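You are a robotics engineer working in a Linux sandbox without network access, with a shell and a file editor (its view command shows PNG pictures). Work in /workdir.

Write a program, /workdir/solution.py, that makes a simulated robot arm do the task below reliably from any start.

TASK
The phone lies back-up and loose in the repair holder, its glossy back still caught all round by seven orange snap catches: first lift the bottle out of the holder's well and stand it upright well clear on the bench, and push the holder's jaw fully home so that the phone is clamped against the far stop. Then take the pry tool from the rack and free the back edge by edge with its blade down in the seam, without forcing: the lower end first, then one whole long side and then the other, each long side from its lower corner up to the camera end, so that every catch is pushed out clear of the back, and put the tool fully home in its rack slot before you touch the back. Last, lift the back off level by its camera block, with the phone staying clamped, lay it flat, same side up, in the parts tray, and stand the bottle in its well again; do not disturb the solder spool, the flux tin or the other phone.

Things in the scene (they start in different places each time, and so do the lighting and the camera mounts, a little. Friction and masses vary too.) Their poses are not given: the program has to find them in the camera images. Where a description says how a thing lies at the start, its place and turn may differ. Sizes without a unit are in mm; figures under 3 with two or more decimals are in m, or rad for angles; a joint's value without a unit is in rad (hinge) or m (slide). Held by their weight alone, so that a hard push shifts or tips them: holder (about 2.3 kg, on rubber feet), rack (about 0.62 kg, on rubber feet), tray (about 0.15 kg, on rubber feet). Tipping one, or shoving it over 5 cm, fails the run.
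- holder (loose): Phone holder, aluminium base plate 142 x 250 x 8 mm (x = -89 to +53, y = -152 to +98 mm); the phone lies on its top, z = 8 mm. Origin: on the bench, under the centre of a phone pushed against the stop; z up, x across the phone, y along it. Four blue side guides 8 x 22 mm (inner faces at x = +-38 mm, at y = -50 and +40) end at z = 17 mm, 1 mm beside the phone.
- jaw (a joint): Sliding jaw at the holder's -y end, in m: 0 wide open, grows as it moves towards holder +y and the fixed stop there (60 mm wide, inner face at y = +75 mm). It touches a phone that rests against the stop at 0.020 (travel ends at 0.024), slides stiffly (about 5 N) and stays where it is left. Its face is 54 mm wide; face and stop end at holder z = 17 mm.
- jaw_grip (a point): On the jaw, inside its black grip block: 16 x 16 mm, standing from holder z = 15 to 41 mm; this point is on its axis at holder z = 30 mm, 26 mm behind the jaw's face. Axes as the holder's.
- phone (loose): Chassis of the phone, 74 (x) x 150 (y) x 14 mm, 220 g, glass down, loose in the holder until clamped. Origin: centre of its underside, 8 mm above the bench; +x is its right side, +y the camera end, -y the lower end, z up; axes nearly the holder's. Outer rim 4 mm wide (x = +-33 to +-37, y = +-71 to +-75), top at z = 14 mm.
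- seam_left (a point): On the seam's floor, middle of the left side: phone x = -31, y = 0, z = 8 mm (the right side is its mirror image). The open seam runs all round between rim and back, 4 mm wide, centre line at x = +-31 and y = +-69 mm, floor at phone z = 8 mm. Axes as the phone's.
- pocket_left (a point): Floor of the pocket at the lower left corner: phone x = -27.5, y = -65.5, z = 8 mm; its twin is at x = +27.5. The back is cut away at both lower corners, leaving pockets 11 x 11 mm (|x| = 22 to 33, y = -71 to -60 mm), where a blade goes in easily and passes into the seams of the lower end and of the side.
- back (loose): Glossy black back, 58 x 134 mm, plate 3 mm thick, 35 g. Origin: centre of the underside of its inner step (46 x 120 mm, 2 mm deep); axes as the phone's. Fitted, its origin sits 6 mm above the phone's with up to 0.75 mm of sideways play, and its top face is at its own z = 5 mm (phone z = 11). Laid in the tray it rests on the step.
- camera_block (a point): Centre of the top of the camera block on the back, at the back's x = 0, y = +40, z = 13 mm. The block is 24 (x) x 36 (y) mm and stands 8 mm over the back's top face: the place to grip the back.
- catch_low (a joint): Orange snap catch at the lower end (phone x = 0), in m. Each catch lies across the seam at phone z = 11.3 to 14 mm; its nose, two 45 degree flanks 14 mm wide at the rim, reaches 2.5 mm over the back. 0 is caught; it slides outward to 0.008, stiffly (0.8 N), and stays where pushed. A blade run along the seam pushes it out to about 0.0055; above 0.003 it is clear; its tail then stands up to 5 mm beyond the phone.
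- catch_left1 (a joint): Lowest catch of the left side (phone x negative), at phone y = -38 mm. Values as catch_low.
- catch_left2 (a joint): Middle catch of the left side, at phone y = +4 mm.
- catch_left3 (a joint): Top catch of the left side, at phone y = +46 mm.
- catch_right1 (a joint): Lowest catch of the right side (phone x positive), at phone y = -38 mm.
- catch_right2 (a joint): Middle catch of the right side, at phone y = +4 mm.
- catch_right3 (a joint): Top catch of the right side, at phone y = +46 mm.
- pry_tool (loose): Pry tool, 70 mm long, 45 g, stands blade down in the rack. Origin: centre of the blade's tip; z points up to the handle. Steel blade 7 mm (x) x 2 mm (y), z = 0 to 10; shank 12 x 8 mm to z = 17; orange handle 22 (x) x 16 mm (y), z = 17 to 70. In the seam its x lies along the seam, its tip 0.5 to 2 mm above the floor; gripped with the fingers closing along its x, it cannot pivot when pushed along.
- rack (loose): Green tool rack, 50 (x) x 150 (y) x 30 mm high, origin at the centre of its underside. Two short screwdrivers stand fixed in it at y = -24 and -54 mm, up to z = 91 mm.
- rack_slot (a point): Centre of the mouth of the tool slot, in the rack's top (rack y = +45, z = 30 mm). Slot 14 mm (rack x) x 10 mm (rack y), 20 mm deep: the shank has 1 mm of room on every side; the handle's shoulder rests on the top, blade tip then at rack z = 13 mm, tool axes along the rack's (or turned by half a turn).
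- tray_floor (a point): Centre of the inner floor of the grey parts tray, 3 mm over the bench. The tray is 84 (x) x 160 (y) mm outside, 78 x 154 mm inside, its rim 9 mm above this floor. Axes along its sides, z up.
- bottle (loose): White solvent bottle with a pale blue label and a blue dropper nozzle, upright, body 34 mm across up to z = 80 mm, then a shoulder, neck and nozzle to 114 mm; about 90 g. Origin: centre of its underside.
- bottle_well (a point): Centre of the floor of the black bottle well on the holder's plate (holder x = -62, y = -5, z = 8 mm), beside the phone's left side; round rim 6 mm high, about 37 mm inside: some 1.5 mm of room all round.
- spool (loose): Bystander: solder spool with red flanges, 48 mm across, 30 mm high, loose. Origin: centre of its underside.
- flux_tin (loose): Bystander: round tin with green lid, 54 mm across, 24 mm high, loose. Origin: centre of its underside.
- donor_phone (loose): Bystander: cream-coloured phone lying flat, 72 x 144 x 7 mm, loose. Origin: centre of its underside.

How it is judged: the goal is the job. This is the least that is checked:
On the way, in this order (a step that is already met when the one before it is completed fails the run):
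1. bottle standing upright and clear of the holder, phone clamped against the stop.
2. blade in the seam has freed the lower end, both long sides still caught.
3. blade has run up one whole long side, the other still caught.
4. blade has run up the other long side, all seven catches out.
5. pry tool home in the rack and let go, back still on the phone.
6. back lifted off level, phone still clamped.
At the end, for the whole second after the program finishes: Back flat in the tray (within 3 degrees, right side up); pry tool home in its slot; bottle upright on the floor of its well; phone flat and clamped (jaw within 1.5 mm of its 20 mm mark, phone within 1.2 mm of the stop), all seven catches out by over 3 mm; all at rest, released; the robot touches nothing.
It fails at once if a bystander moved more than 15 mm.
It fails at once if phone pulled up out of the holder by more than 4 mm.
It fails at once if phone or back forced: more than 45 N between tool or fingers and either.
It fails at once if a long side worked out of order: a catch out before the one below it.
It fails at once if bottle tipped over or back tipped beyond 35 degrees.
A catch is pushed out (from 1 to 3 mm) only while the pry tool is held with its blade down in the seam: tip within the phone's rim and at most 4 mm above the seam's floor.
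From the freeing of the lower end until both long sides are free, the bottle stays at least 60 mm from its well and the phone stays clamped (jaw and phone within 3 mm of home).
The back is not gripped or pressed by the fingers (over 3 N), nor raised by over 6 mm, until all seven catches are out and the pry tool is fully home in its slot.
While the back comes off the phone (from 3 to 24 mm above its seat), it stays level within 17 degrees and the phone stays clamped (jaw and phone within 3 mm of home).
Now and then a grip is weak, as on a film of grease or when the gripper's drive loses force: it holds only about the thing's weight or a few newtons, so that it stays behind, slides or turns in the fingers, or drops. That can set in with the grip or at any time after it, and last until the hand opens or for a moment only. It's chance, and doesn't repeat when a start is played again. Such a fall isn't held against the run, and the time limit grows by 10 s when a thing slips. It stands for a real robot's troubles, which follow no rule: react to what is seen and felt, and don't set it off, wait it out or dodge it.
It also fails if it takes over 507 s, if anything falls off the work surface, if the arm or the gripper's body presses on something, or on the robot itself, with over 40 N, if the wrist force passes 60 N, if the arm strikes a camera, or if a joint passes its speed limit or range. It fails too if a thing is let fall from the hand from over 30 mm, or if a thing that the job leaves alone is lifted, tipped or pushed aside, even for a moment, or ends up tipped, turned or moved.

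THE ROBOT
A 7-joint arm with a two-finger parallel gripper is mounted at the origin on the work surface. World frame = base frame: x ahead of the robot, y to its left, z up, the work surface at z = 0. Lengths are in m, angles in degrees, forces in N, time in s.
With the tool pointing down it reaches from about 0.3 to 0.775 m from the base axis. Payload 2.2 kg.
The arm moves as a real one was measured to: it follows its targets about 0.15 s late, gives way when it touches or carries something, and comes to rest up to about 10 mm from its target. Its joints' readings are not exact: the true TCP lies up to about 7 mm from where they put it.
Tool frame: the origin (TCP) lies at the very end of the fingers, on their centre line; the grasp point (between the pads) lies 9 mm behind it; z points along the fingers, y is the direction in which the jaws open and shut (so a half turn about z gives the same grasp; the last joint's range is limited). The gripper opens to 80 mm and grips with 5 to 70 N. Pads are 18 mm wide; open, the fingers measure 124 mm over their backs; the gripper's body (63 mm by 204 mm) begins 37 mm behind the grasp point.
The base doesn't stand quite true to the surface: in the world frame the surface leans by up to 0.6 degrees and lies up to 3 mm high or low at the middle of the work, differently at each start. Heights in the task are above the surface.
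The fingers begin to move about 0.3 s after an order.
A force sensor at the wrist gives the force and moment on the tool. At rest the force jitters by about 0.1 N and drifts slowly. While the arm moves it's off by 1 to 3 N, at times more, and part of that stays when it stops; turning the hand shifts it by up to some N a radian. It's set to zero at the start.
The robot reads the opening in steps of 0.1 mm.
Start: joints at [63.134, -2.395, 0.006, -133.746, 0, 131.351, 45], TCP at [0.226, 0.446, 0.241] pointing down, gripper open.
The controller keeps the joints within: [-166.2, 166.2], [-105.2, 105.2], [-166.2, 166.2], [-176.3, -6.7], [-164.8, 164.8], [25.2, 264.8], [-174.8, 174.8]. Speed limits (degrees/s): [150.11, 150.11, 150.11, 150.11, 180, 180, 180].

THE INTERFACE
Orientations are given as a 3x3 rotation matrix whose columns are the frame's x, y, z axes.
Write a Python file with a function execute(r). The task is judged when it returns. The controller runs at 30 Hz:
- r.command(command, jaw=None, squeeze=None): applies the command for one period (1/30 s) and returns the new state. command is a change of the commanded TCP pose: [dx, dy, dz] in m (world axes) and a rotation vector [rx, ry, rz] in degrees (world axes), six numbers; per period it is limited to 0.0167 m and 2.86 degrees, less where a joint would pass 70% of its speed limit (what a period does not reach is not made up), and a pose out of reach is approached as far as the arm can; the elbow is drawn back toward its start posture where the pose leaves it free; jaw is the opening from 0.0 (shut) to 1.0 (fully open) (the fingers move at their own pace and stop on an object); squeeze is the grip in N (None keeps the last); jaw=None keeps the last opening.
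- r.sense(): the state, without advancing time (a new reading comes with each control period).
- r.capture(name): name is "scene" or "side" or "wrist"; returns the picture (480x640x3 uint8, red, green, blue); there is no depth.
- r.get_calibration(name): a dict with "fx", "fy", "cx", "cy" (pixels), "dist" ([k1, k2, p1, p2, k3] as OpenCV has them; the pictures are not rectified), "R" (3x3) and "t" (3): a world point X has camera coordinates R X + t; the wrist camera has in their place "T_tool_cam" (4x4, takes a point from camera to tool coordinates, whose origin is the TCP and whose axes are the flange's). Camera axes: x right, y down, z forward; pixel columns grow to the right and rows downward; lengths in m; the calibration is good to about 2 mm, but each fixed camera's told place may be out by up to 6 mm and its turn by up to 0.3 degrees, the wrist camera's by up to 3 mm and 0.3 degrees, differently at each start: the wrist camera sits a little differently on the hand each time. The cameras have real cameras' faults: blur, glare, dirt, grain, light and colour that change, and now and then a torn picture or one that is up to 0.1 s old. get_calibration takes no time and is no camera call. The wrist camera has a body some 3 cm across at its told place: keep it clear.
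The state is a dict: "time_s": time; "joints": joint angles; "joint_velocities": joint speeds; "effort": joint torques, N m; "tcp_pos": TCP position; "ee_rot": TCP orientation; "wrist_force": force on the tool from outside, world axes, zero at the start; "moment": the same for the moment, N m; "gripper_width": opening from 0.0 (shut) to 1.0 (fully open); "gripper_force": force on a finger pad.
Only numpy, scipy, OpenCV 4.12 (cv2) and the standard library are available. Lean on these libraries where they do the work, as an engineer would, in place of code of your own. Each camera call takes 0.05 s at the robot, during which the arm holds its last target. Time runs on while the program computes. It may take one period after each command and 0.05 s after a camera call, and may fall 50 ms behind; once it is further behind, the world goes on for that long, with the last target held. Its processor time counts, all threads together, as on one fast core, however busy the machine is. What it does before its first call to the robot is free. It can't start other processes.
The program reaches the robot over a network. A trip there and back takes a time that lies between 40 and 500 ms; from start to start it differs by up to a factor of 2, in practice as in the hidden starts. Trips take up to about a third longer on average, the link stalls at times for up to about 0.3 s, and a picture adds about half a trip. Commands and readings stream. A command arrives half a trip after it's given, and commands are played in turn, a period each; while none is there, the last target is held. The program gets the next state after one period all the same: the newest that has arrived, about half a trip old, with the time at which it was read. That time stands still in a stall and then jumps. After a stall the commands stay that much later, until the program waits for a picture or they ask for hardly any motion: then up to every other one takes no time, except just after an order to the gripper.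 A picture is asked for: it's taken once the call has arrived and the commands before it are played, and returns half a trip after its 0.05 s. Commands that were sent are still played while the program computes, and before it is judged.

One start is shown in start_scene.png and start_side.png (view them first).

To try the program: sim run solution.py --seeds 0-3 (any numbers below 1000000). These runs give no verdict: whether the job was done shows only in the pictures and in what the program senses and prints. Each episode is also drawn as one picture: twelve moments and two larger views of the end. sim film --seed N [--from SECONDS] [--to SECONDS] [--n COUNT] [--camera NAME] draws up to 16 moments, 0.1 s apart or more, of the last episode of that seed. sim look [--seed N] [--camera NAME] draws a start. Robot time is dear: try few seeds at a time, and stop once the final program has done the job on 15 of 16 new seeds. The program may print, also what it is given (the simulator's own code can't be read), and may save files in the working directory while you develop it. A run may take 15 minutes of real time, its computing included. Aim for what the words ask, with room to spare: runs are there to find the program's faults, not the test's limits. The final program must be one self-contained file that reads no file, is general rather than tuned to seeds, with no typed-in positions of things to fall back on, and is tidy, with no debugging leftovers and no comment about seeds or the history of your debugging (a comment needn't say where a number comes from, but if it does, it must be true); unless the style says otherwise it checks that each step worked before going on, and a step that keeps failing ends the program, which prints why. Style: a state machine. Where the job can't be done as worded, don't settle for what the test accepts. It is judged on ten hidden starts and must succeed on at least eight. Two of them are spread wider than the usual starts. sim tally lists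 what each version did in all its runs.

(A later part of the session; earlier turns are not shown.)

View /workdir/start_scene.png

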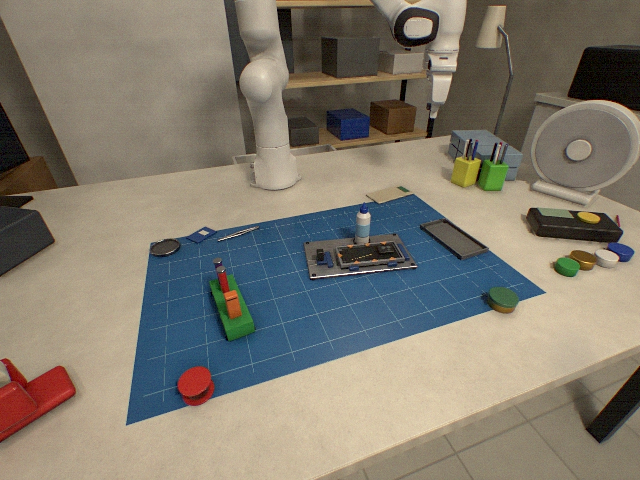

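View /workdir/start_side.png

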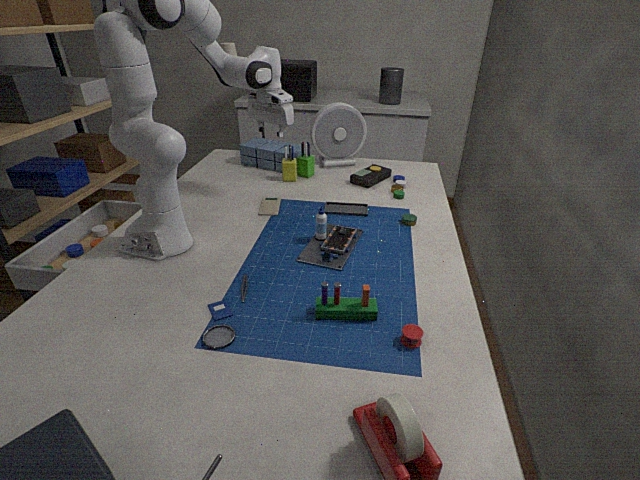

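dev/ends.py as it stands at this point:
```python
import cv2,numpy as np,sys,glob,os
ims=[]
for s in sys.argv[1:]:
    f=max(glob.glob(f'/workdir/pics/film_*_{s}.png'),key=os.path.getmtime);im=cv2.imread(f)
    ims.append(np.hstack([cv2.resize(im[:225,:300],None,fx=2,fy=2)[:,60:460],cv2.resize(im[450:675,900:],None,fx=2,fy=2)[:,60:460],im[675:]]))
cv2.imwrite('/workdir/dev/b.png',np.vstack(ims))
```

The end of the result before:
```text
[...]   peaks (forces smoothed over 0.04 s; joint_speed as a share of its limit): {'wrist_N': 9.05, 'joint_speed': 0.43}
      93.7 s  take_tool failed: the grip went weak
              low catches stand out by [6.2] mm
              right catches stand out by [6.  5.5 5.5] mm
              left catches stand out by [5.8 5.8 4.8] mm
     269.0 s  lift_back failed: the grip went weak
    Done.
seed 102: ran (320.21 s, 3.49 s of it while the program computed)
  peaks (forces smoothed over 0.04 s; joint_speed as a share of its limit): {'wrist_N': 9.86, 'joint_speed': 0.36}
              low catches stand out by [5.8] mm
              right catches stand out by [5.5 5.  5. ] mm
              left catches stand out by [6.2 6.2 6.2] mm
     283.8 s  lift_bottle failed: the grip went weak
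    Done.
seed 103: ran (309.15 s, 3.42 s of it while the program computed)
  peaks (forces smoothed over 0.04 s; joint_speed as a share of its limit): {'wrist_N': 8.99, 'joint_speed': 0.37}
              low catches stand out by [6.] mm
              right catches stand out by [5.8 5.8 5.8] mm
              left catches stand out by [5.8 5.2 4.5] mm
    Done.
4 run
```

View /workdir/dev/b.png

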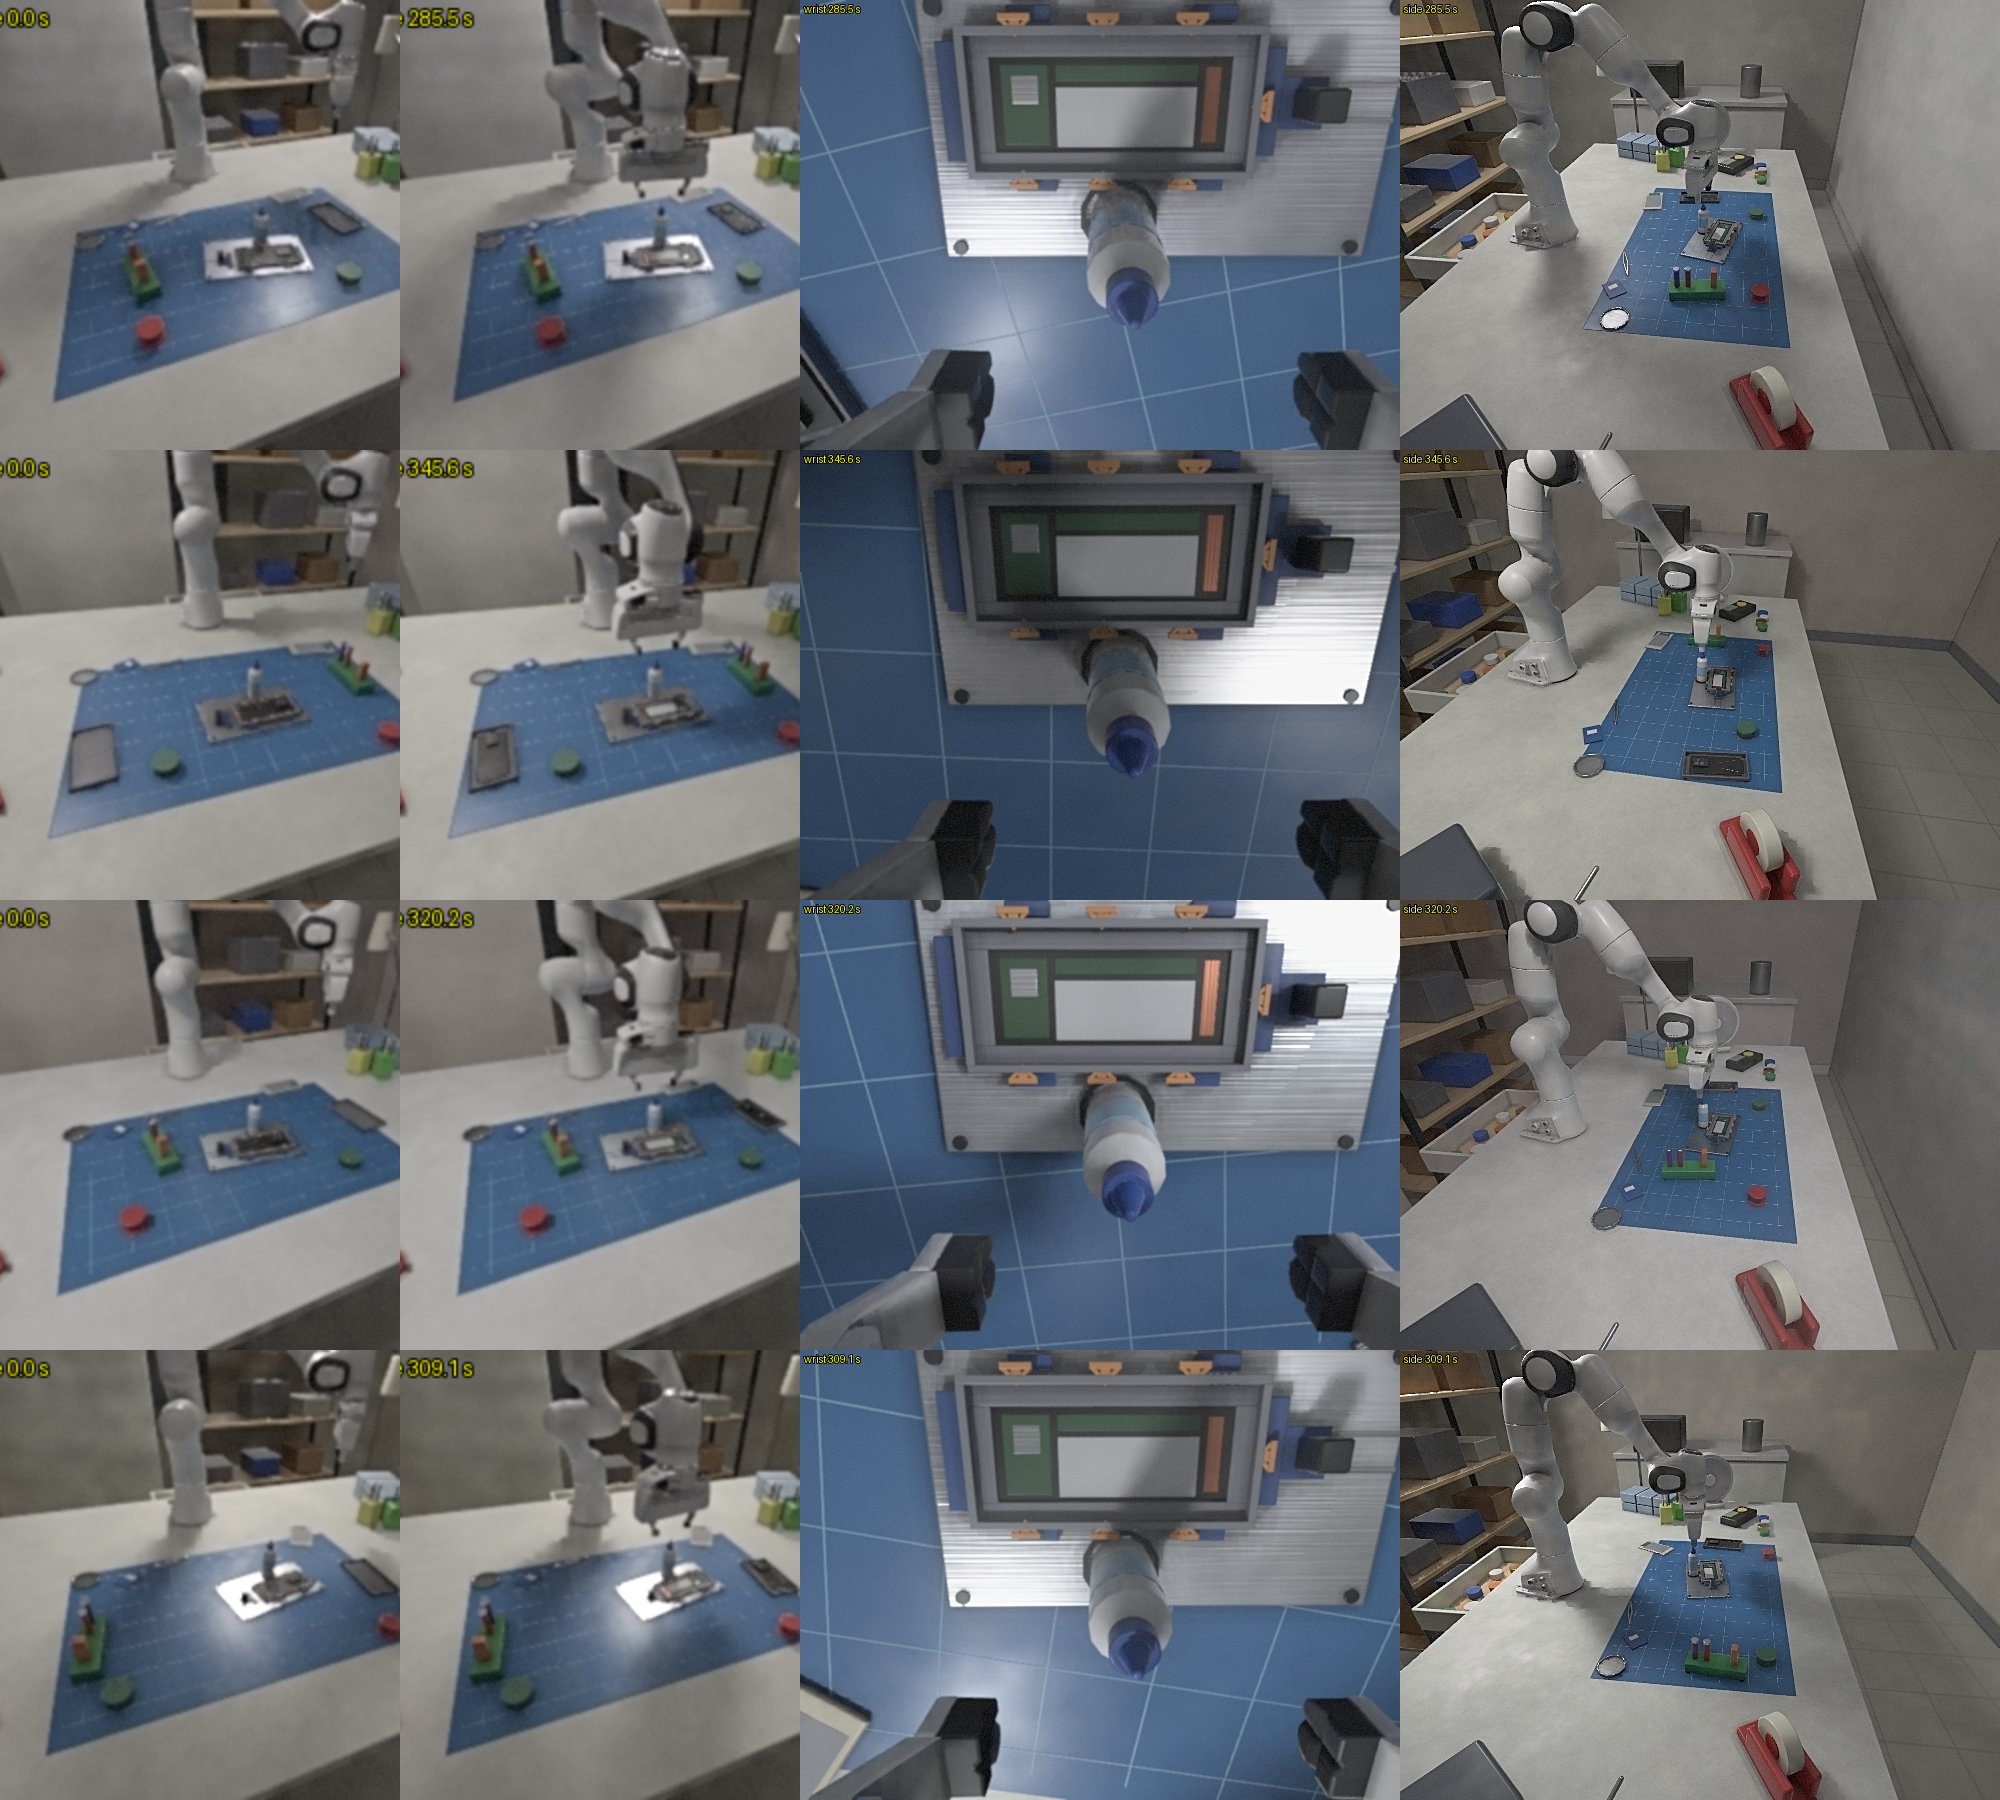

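```bash
cd /workdir; sim run solution.py --seeds 104-107 > dev/g2.txt 2>&1; grep -v -E "s  [a-z_]+$|printed|drawn" dev/g2.txt; python3 dev/ends.py 104 105 106 107
```

View /workdir/dev/b.png

```text
seed 104: ran (294.61 s, 3.3 s of it while the program computed)
  peaks (forces smoothed over 0.04 s; joint_speed as a share of its limit): {'wrist_N': 9.38, 'joint_speed': 0.35}
              low catches stand out by [5.8] mm
              right catches stand out by [5.5 5.  5.2] mm
              left catches stand out by [6.  6.  5.8] mm
    Done.
seed 105: ran (320.05 s, 3.44 s of it while the program computed)
  peaks (forces smoothed over 0.04 s; joint_speed as a share of its limit): {'wrist_N': 9.24, 'joint_speed': 0.42}
              low catches stand out by [5.8] mm
              right catches stand out by [6.  4.5 5.2] mm
              left catches stand out by [6.5 6.2 6. ] mm
    Done.
seed 106: ran (373.36 s, 3.57 s of it while the program computed)
  peaks (forces smoothed over 0.04 s; joint_speed as a share of its limit): {'wrist_N': 9.52, 'joint_speed': 0.42}
      97.0 s  take_tool failed: the grip went weak
              low catches stand out by [6.5] mm
              right catches stand out by [5.8 5.5 5.5] mm
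              left catches stand out by [6.  6.2 5.2] mm
     274.5 s  lift_back failed: the grip went weak
     332.4 s  lift_bottle failed: the grip went weak
    Done.
seed 107: ran (325.72 s, 3.49 s of it while the program computed)
  peaks (forces smoothed over 0.04 s; joint_speed as a share of its limit): {'wrist_N': 9.42, 'joint_speed': 0.43}
              low catches stand out by [5.2] mm
              right catches stand out by [5.8 5.  5. ] mm
              left catches stand out by [5.2 5.  4.8] mm
    Done.
4 run
```

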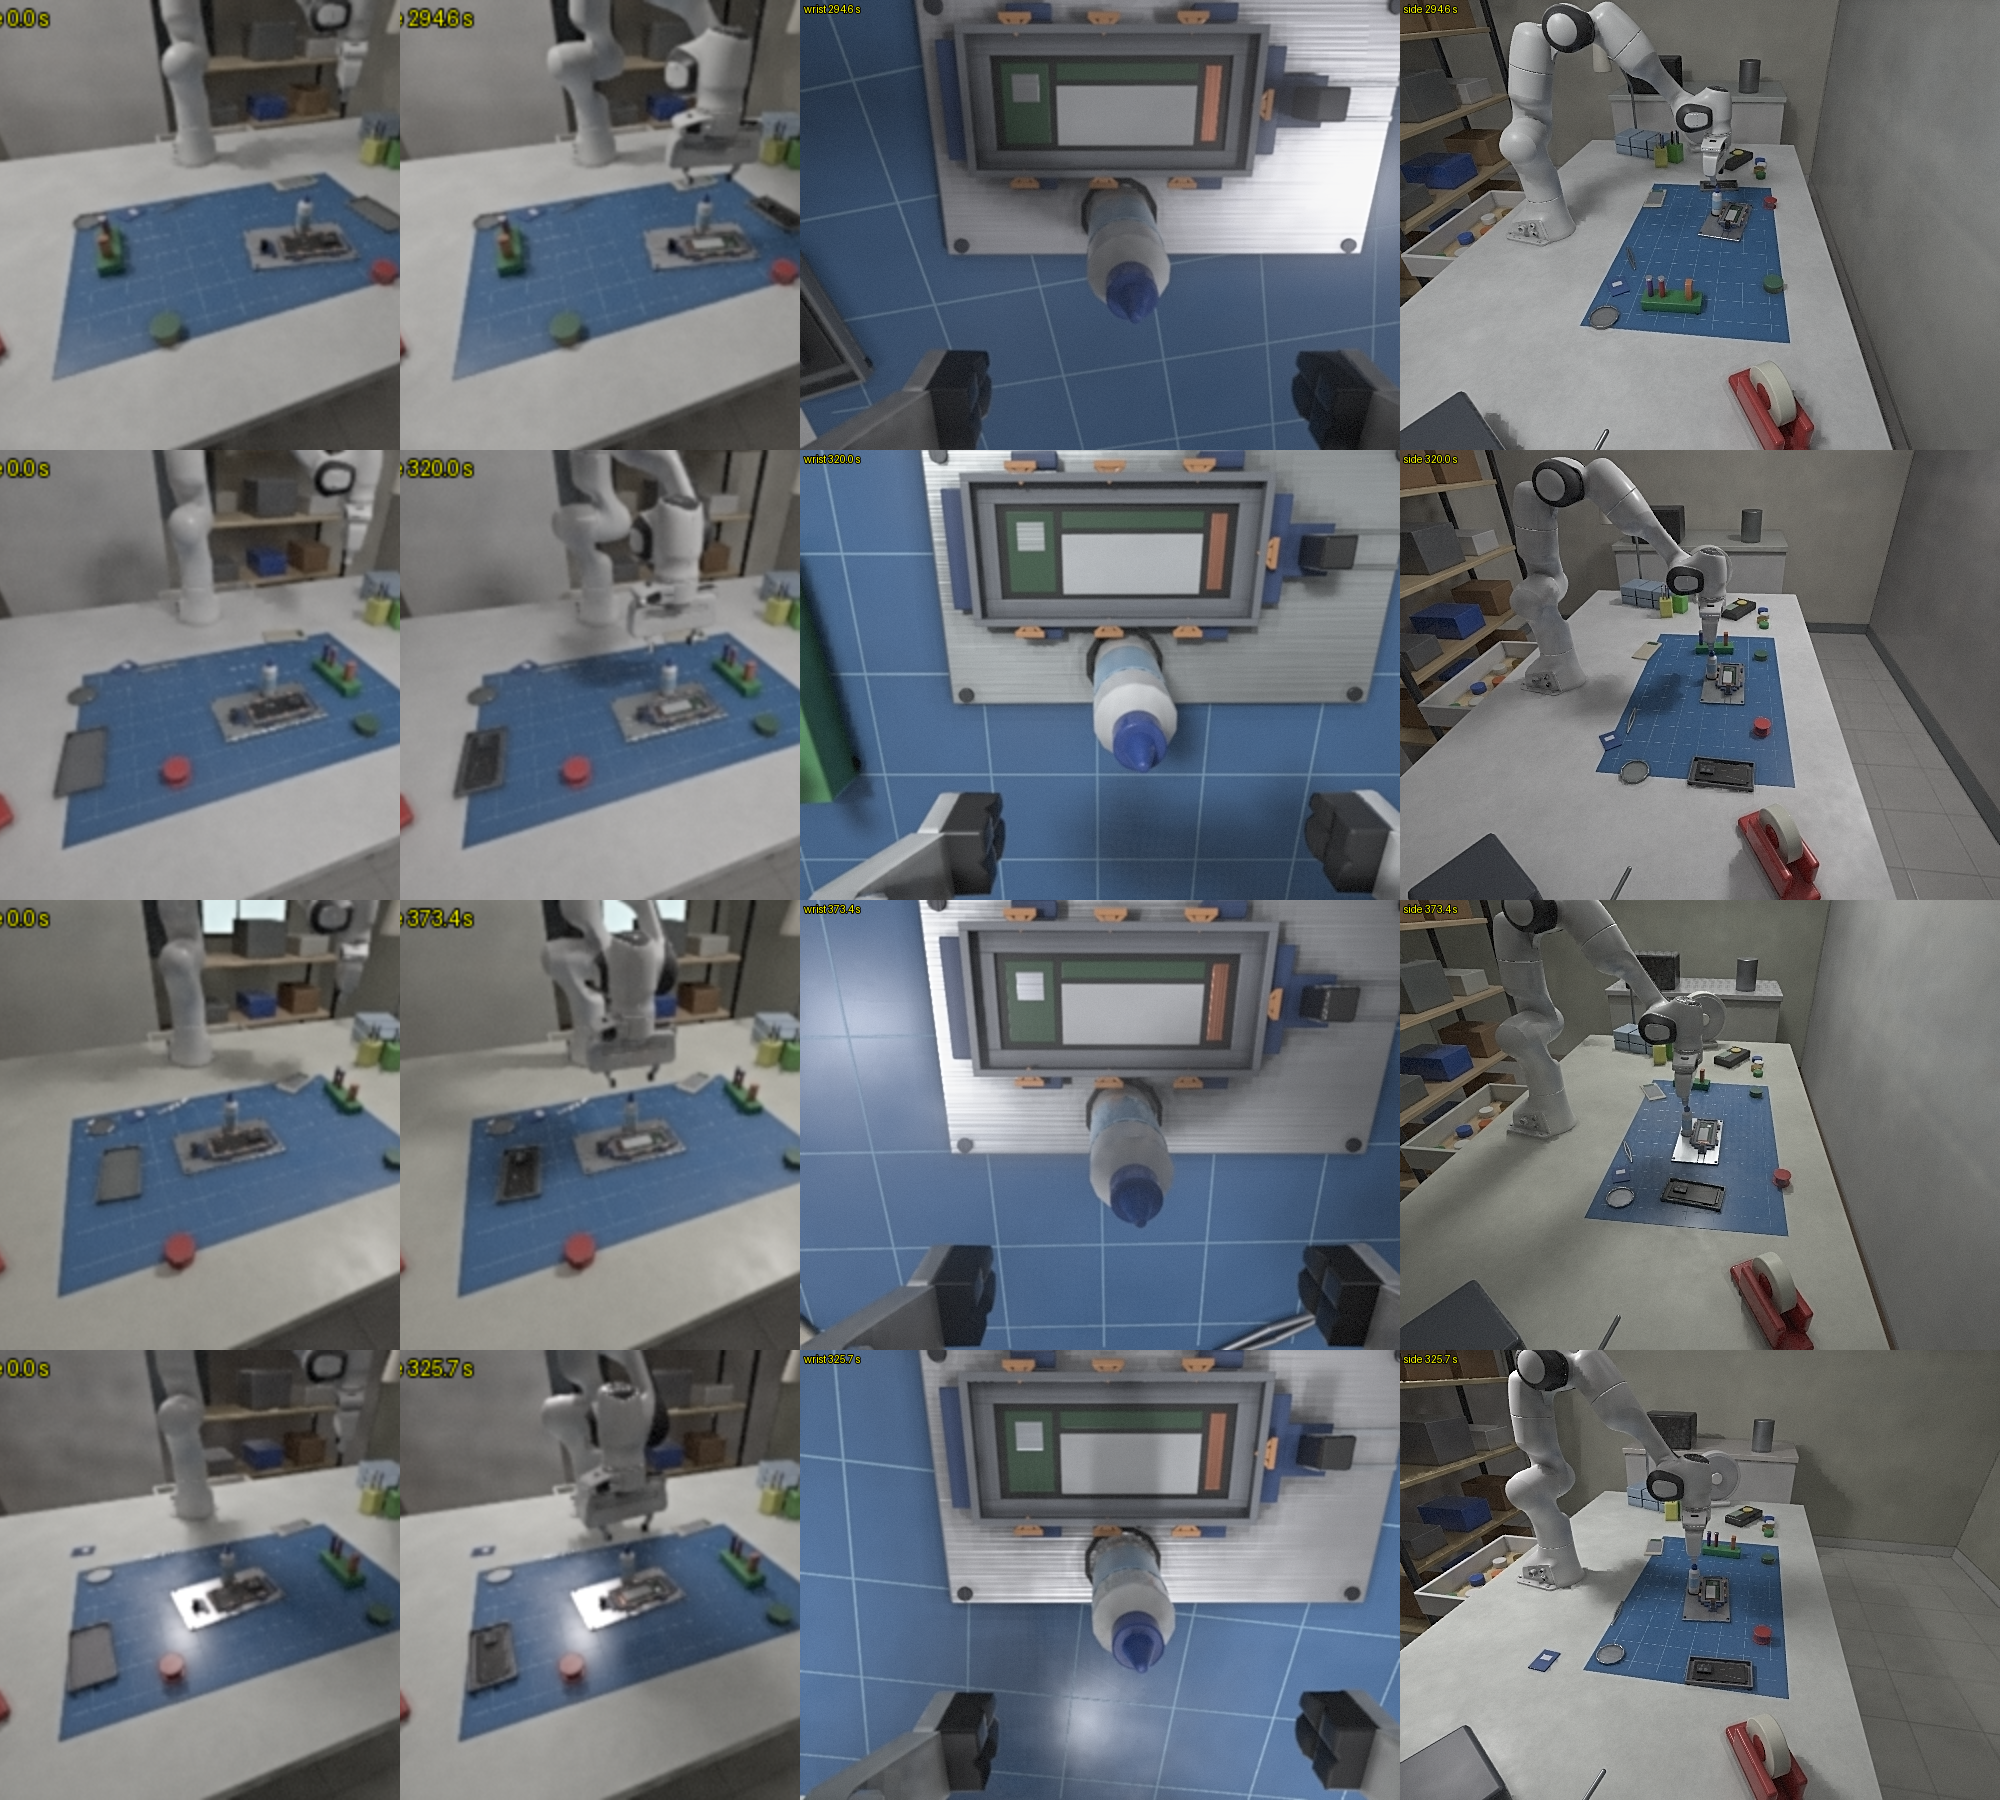

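```bash
cd /workdir; sim run solution.py --seeds 108-111 > dev/g3.txt 2>&1; grep -v -E "s  [a-z_]+$|printed|drawn" dev/g3.txt; python3 dev/ends.py 108 109 110 111
```

View /workdir/dev/b.png

```text
seed 108: ran (352.31 s, 4.01 s of it while the program computed)
  peaks (forces smoothed over 0.04 s; joint_speed as a share of its limit): {'wrist_N': 9.31, 'joint_speed': 0.39}
      40.3 s  lift_bottle failed: the grip went weak
              low catches stand out by [5.5] mm
              right catches stand out by [6.  5.2 5.8] mm
              left catches stand out by [6.  5.8 5.2] mm
     311.5 s  lift_bottle failed: the grip went weak
    Done.
seed 109: ran (355.52 s, 3.85 s of it while the program computed)
  peaks (forces smoothed over 0.04 s; joint_speed as a share of its limit): {'wrist_N': 9.46, 'joint_speed': 0.39}
      41.6 s  lift_bottle failed: the grip went weak
              low catches stand out by [6.2] mm
              right catches stand out by [6.  5.8 5.8] mm
              left catches stand out by [5.8 5.8 4.8] mm
     279.7 s  lift_back failed: the grip went weak
    Done.
seed 110: ran (318.92 s, 3.57 s of it while the program computed)
  peaks (forces smoothed over 0.04 s; joint_speed as a share of its limit): {'wrist_N': 9.34, 'joint_speed': 0.41}
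              low catches stand out by [5.8] mm
              right catches stand out by [6.2 5.5 5.8] mm
              left catches stand out by [6.2 6.2 6. ] mm
    Done.
seed 111: ran (317.59 s, 3.71 s of it while the program computed)
  peaks (forces smoothed over 0.04 s; joint_speed as a share of its limit): {'wrist_N': 9.45, 'joint_speed': 0.43}
              low catches stand out by [6.] mm
              right catches stand out by [6.  5.8 5.5] mm
              left catches stand out by [5.8 5.8 5.2] mm
     281.6 s  lift_bottle failed: the grip went weak
    Done.
4 run
```

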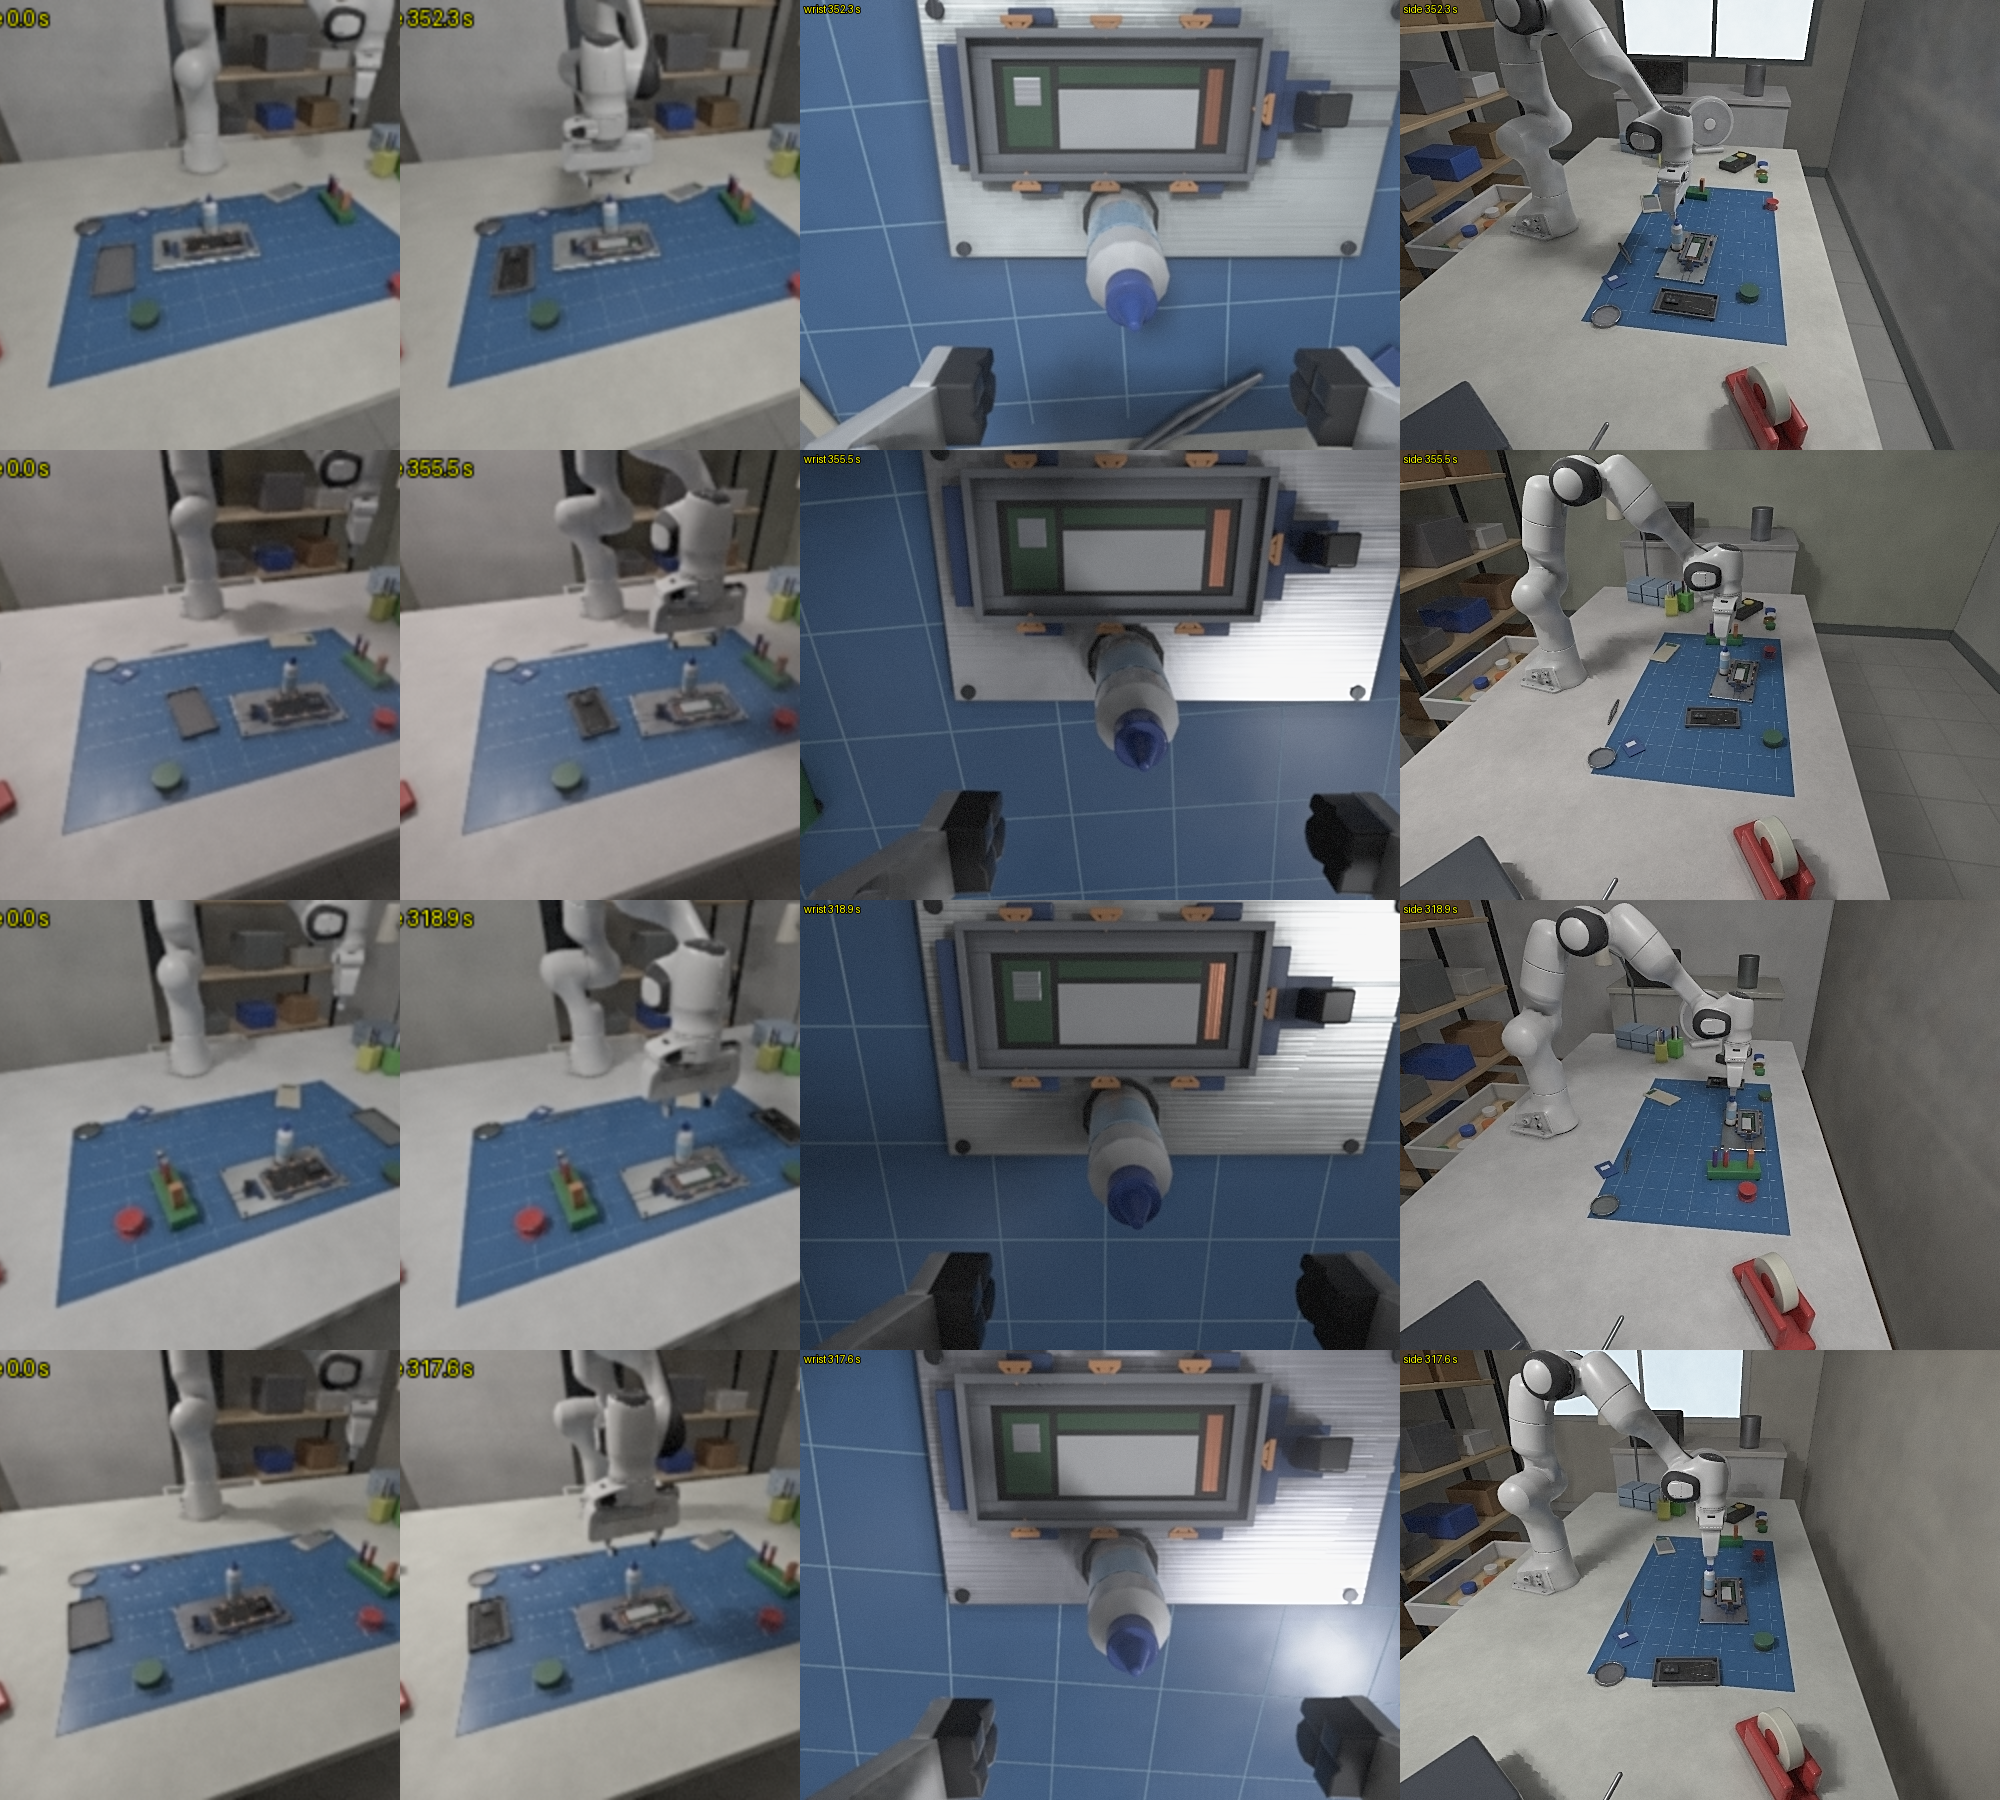

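```bash
cd /workdir; sim run solution.py --seeds 112-115 > dev/g4.txt 2>&1; grep -v -E "s  [a-z_]+$|printed|drawn" dev/g4.txt; python3 dev/ends.py 112 113 114 115; t=$(awk '/^seed 110/{f=1} f&&/lay_back/{print $1; exit}' dev/g3.txt); sim film --seed 110 --from $(python3 -c "print($t-3)") --to $(python3 -c "print($t+9)") --n 12 --camera wrist | tail -1; cp pics/$(ls -t pics | head -1) dev/a.png; md5sum solution.py; sim tally | tail -30
```

View /workdir/dev/b.png

View /workdir/dev/a.png

```text
seed 112: ran (363.31 s, 3.67 s of it while the program computed)
  peaks (forces smoothed over 0.04 s; joint_speed as a share of its limit): {'wrist_N': 9.85, 'joint_speed': 0.45}
              low catches stand out by [5.8] mm
              right catches stand out by [5.5 5.  5. ] mm
              left catches stand out by [6.2 6.2 5.8] mm
     299.8 s  lift_bottle failed: the grip went weak
     321.6 s  lift_bottle failed: the grip went weak
    Done.
seed 113: ran (379.93 s, 3.98 s of it while the program computed)
  peaks (forces smoothed over 0.04 s; joint_speed as a share of its limit): {'wrist_N': 9.26, 'joint_speed': 0.36}
      40.2 s  lift_bottle failed: the grip went weak
      55.7 s  lift_bottle failed: the grip went weak
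              low catches stand out by [5.5] mm
              right catches stand out by [5.8 5.5 5.5] mm
              left catches stand out by [5.2 5.  5. ] mm
     334.3 s  lift_bottle failed: the grip went weak
    Done.
seed 114: ran (313.86 s, 3.44 s of it while the program computed)
  peaks (forces smoothed over 0.04 s; joint_speed as a share of its limit): {'wrist_N': 9.26, 'joint_speed': 0.45}
              low catches stand out by [6.5] mm
              right catches stand out by [6.  5.8 5.8] mm
              left catches stand out by [5.8 5.8 4.8] mm
    Done.
seed 115: ran (307.53 s, 3.62 s of it while the program computed)
  peaks (forces smoothed over 0.04 s; joint_speed as a share of its limit): {'wrist_N': 10.28, 'joint_speed': 0.4}
              low catches stand out by [6.] mm
              right catches stand out by [5.8 5.2 5.8] mm
              left catches stand out by [6.  6.  5.8] mm
    Done.
4 run
picture: /workdir/pics/part_2_110.png
82b8fc6ead723ed72a1ed7892fa7fde8  solution.py
versions 1-7: 18 runs
version 8, dev/run_i1.py: 1 runs, on seeds 24; peak wrist force 10 N, highest fall 0 mm, largest shift of a thing to be left alone 0 mm
version 9, dev/run_i3.py: 1 runs, on seeds 25; peak wrist force 9 N, highest fall 23 mm, largest shift of a thing to be left alone 0 mm
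version 10, dev/run_i2.py: 1 runs, on seeds 24; peak wrist force 10 N, highest fall 0 mm, largest shift of a thing to be left alone 0 mm
version 11, solution.py: 4 runs, on seeds 30-33; peak wrist force 10 N, highest fall 0 mm, largest shift of a thing to be left alone 0 mm
version 12, solution.py: 4 runs, on seeds 40-43; peak wrist force 10 N, highest fall 0 mm, largest shift of a thing to be left alone 0 mm
version 13, dev/run_s.py: 1 runs, on seeds 42; peak wrist force 2 N, highest fall 0 mm, largest shift of a thing to be left alone 0 mm
version 14, dev/run_s.py: 6 runs, on seeds 23-24,42,44-46; peak wrist force 2 N, highest fall 0 mm, largest shift of a thing to be left alone 0 mm
version 15, solution.py: 8 runs, on seeds 50-57; peak wrist force 11 N, highest fall 0 mm, largest shift of a thing to be left alone 0 mm
version 16, dev/run.py: 1 runs, on seeds 57; peak wrist force 9 N, highest fall 0 mm, largest shift of a thing to be left alone 0 mm
version 17, dev/run_s.py: 2 runs, on seeds 21,55; peak wrist force 9 N, highest fall 0 mm, largest shift of a thing to be left alone 0 mm
version 18, dev/run.py: 1 runs, on seeds 57; peak wrist force 9 N, highest fall 0 mm, largest shift of a thing to be left alone 0 mm
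version 19, solution.py as it stands: 16 runs, on seeds 100-115; peak wrist force 10 N, highest fall 3 mm, largest shift of a thing to be left alone 0 mm
```

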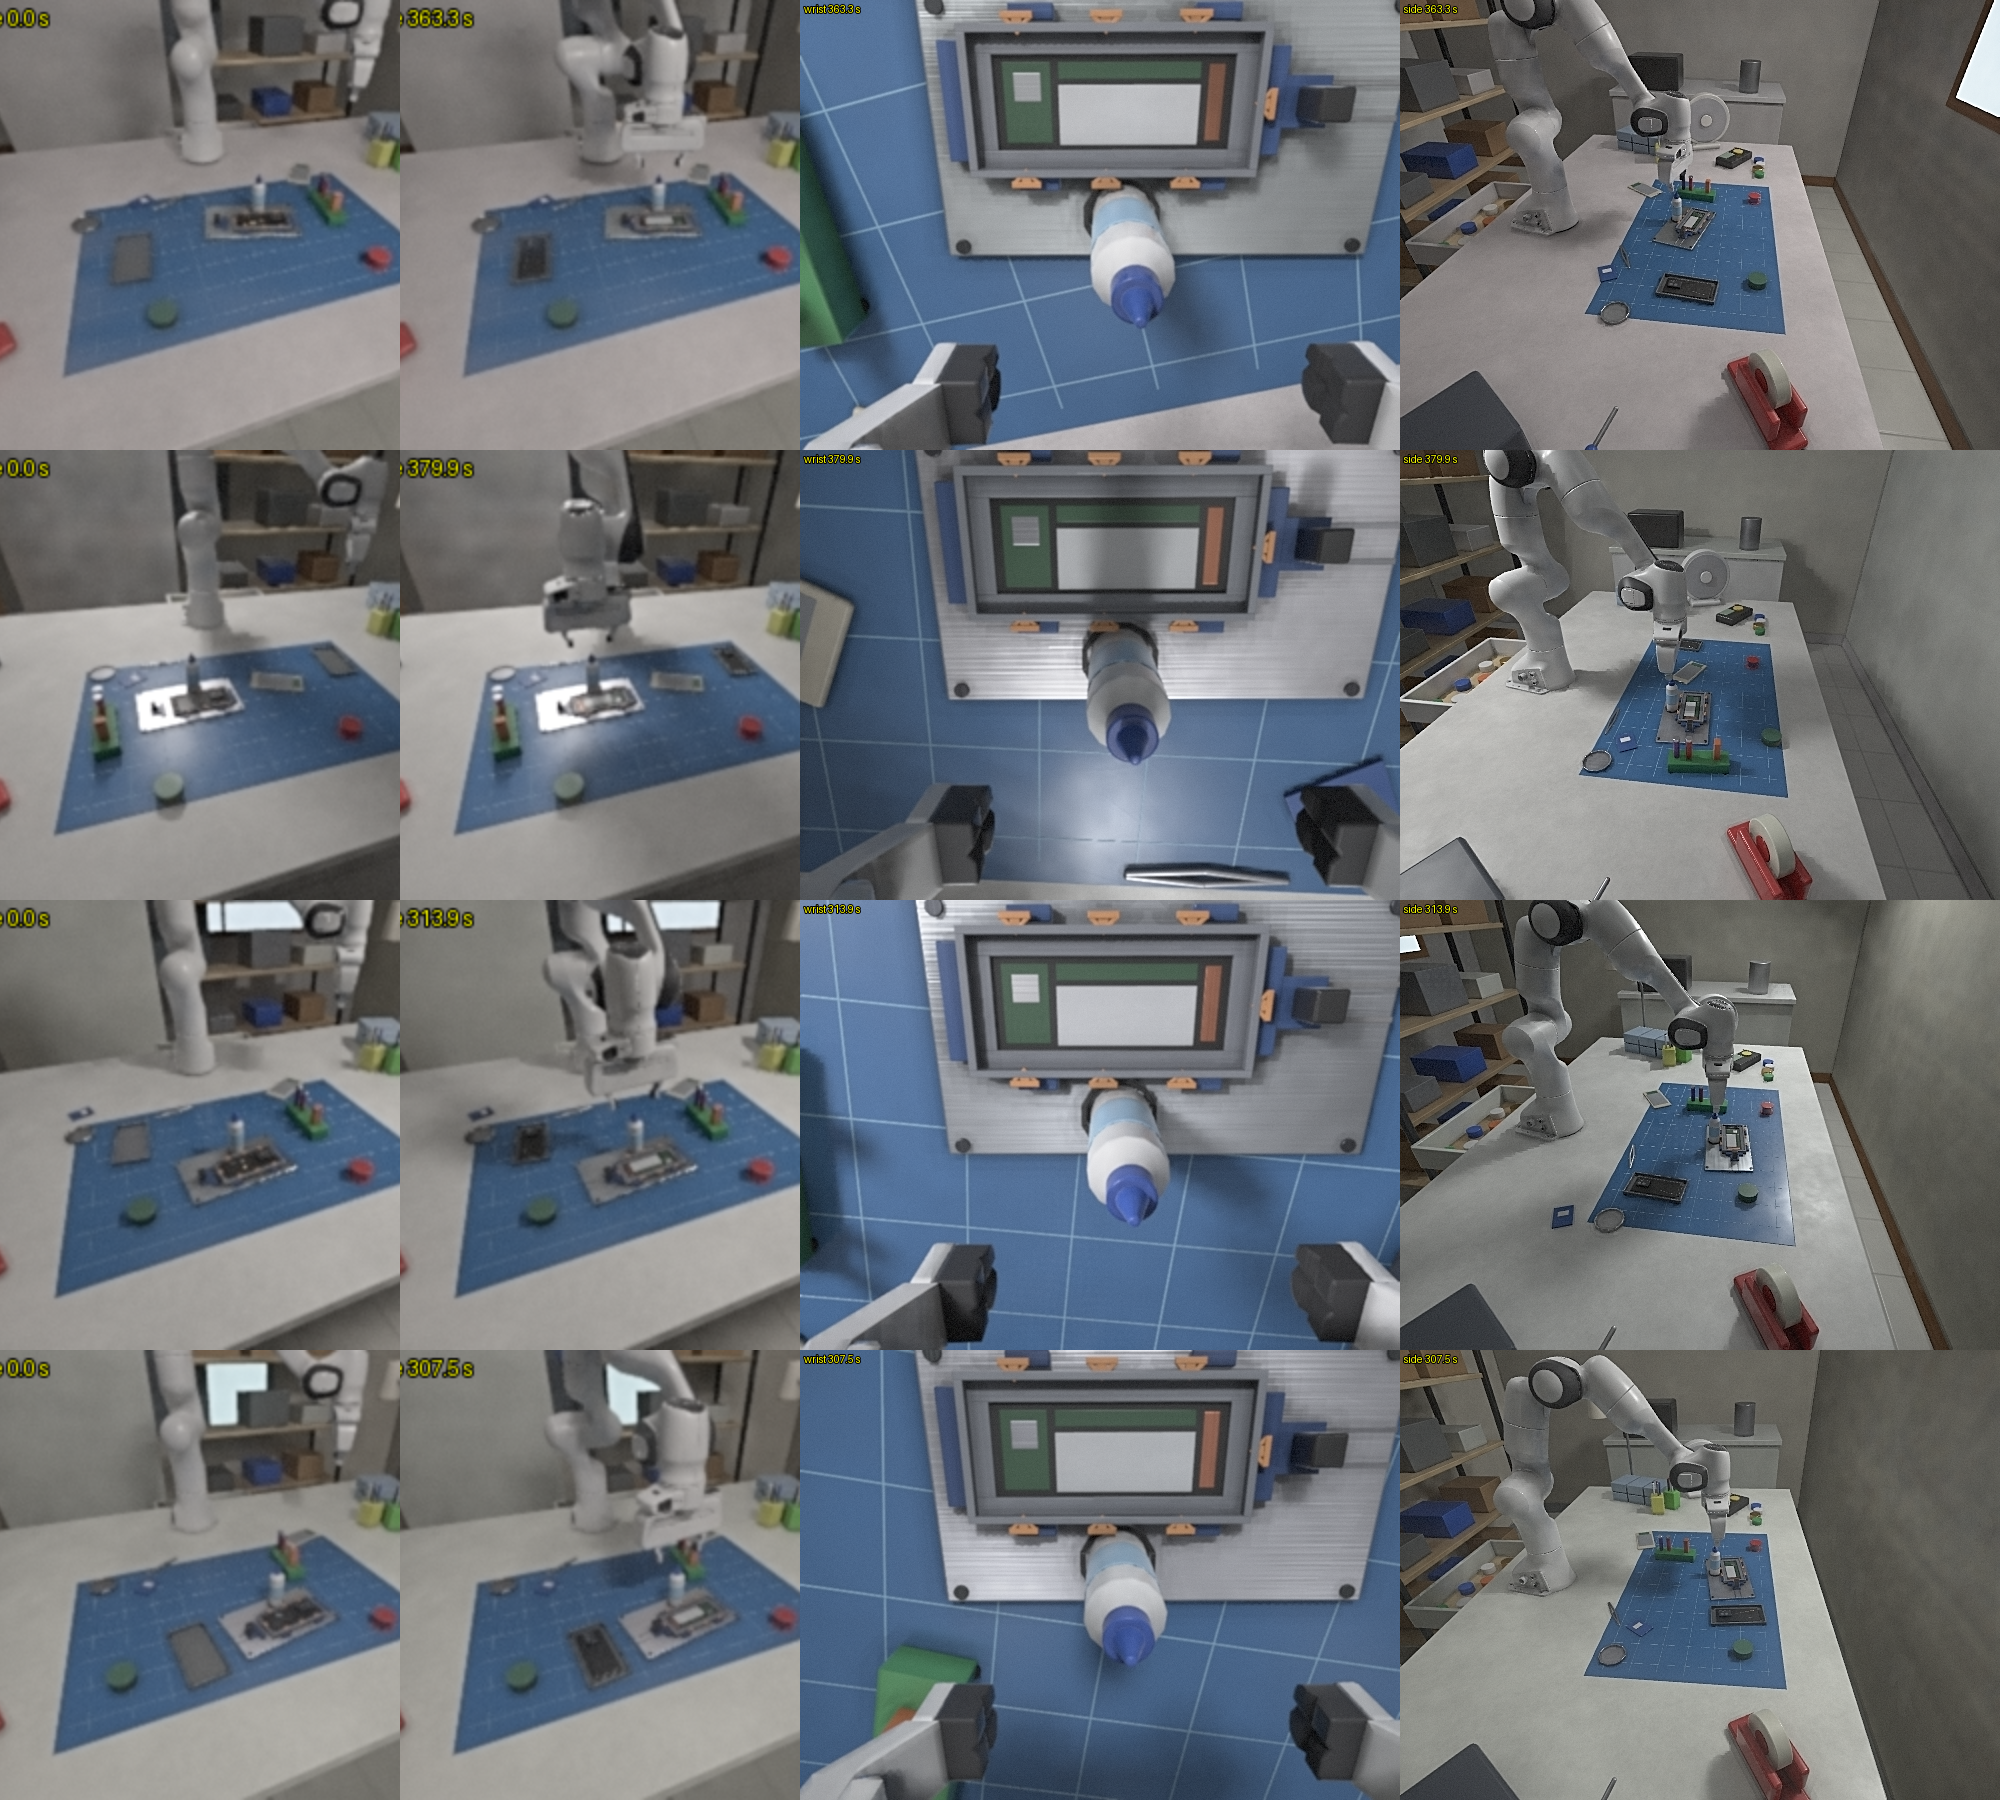

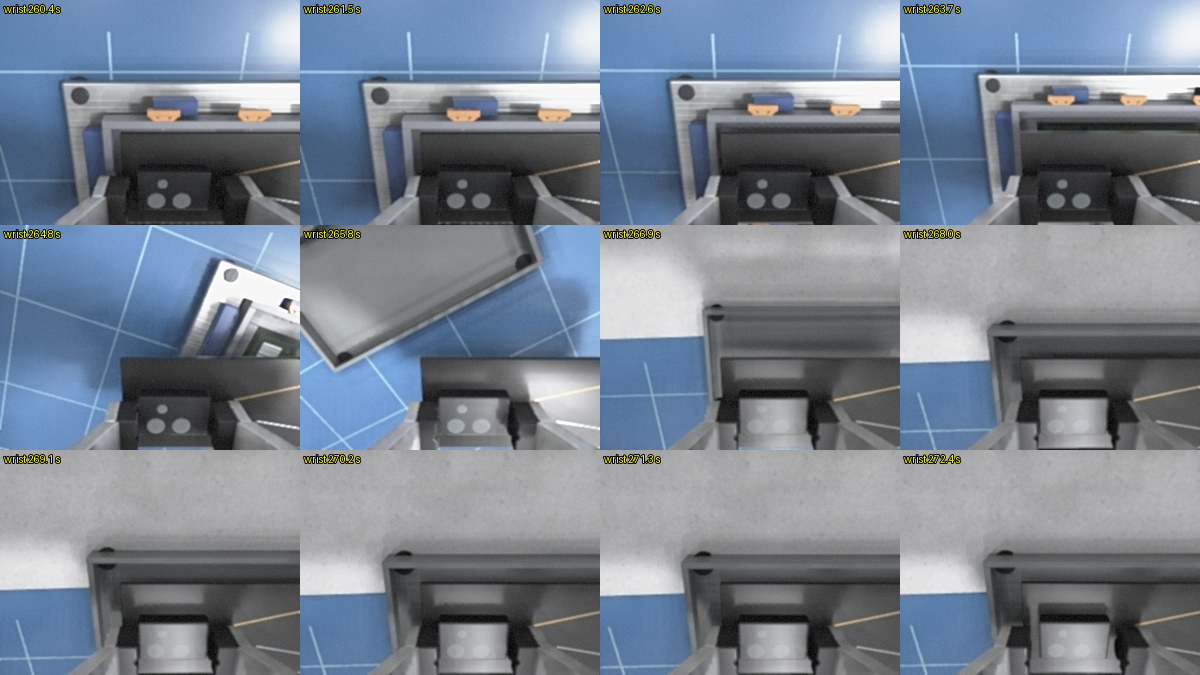

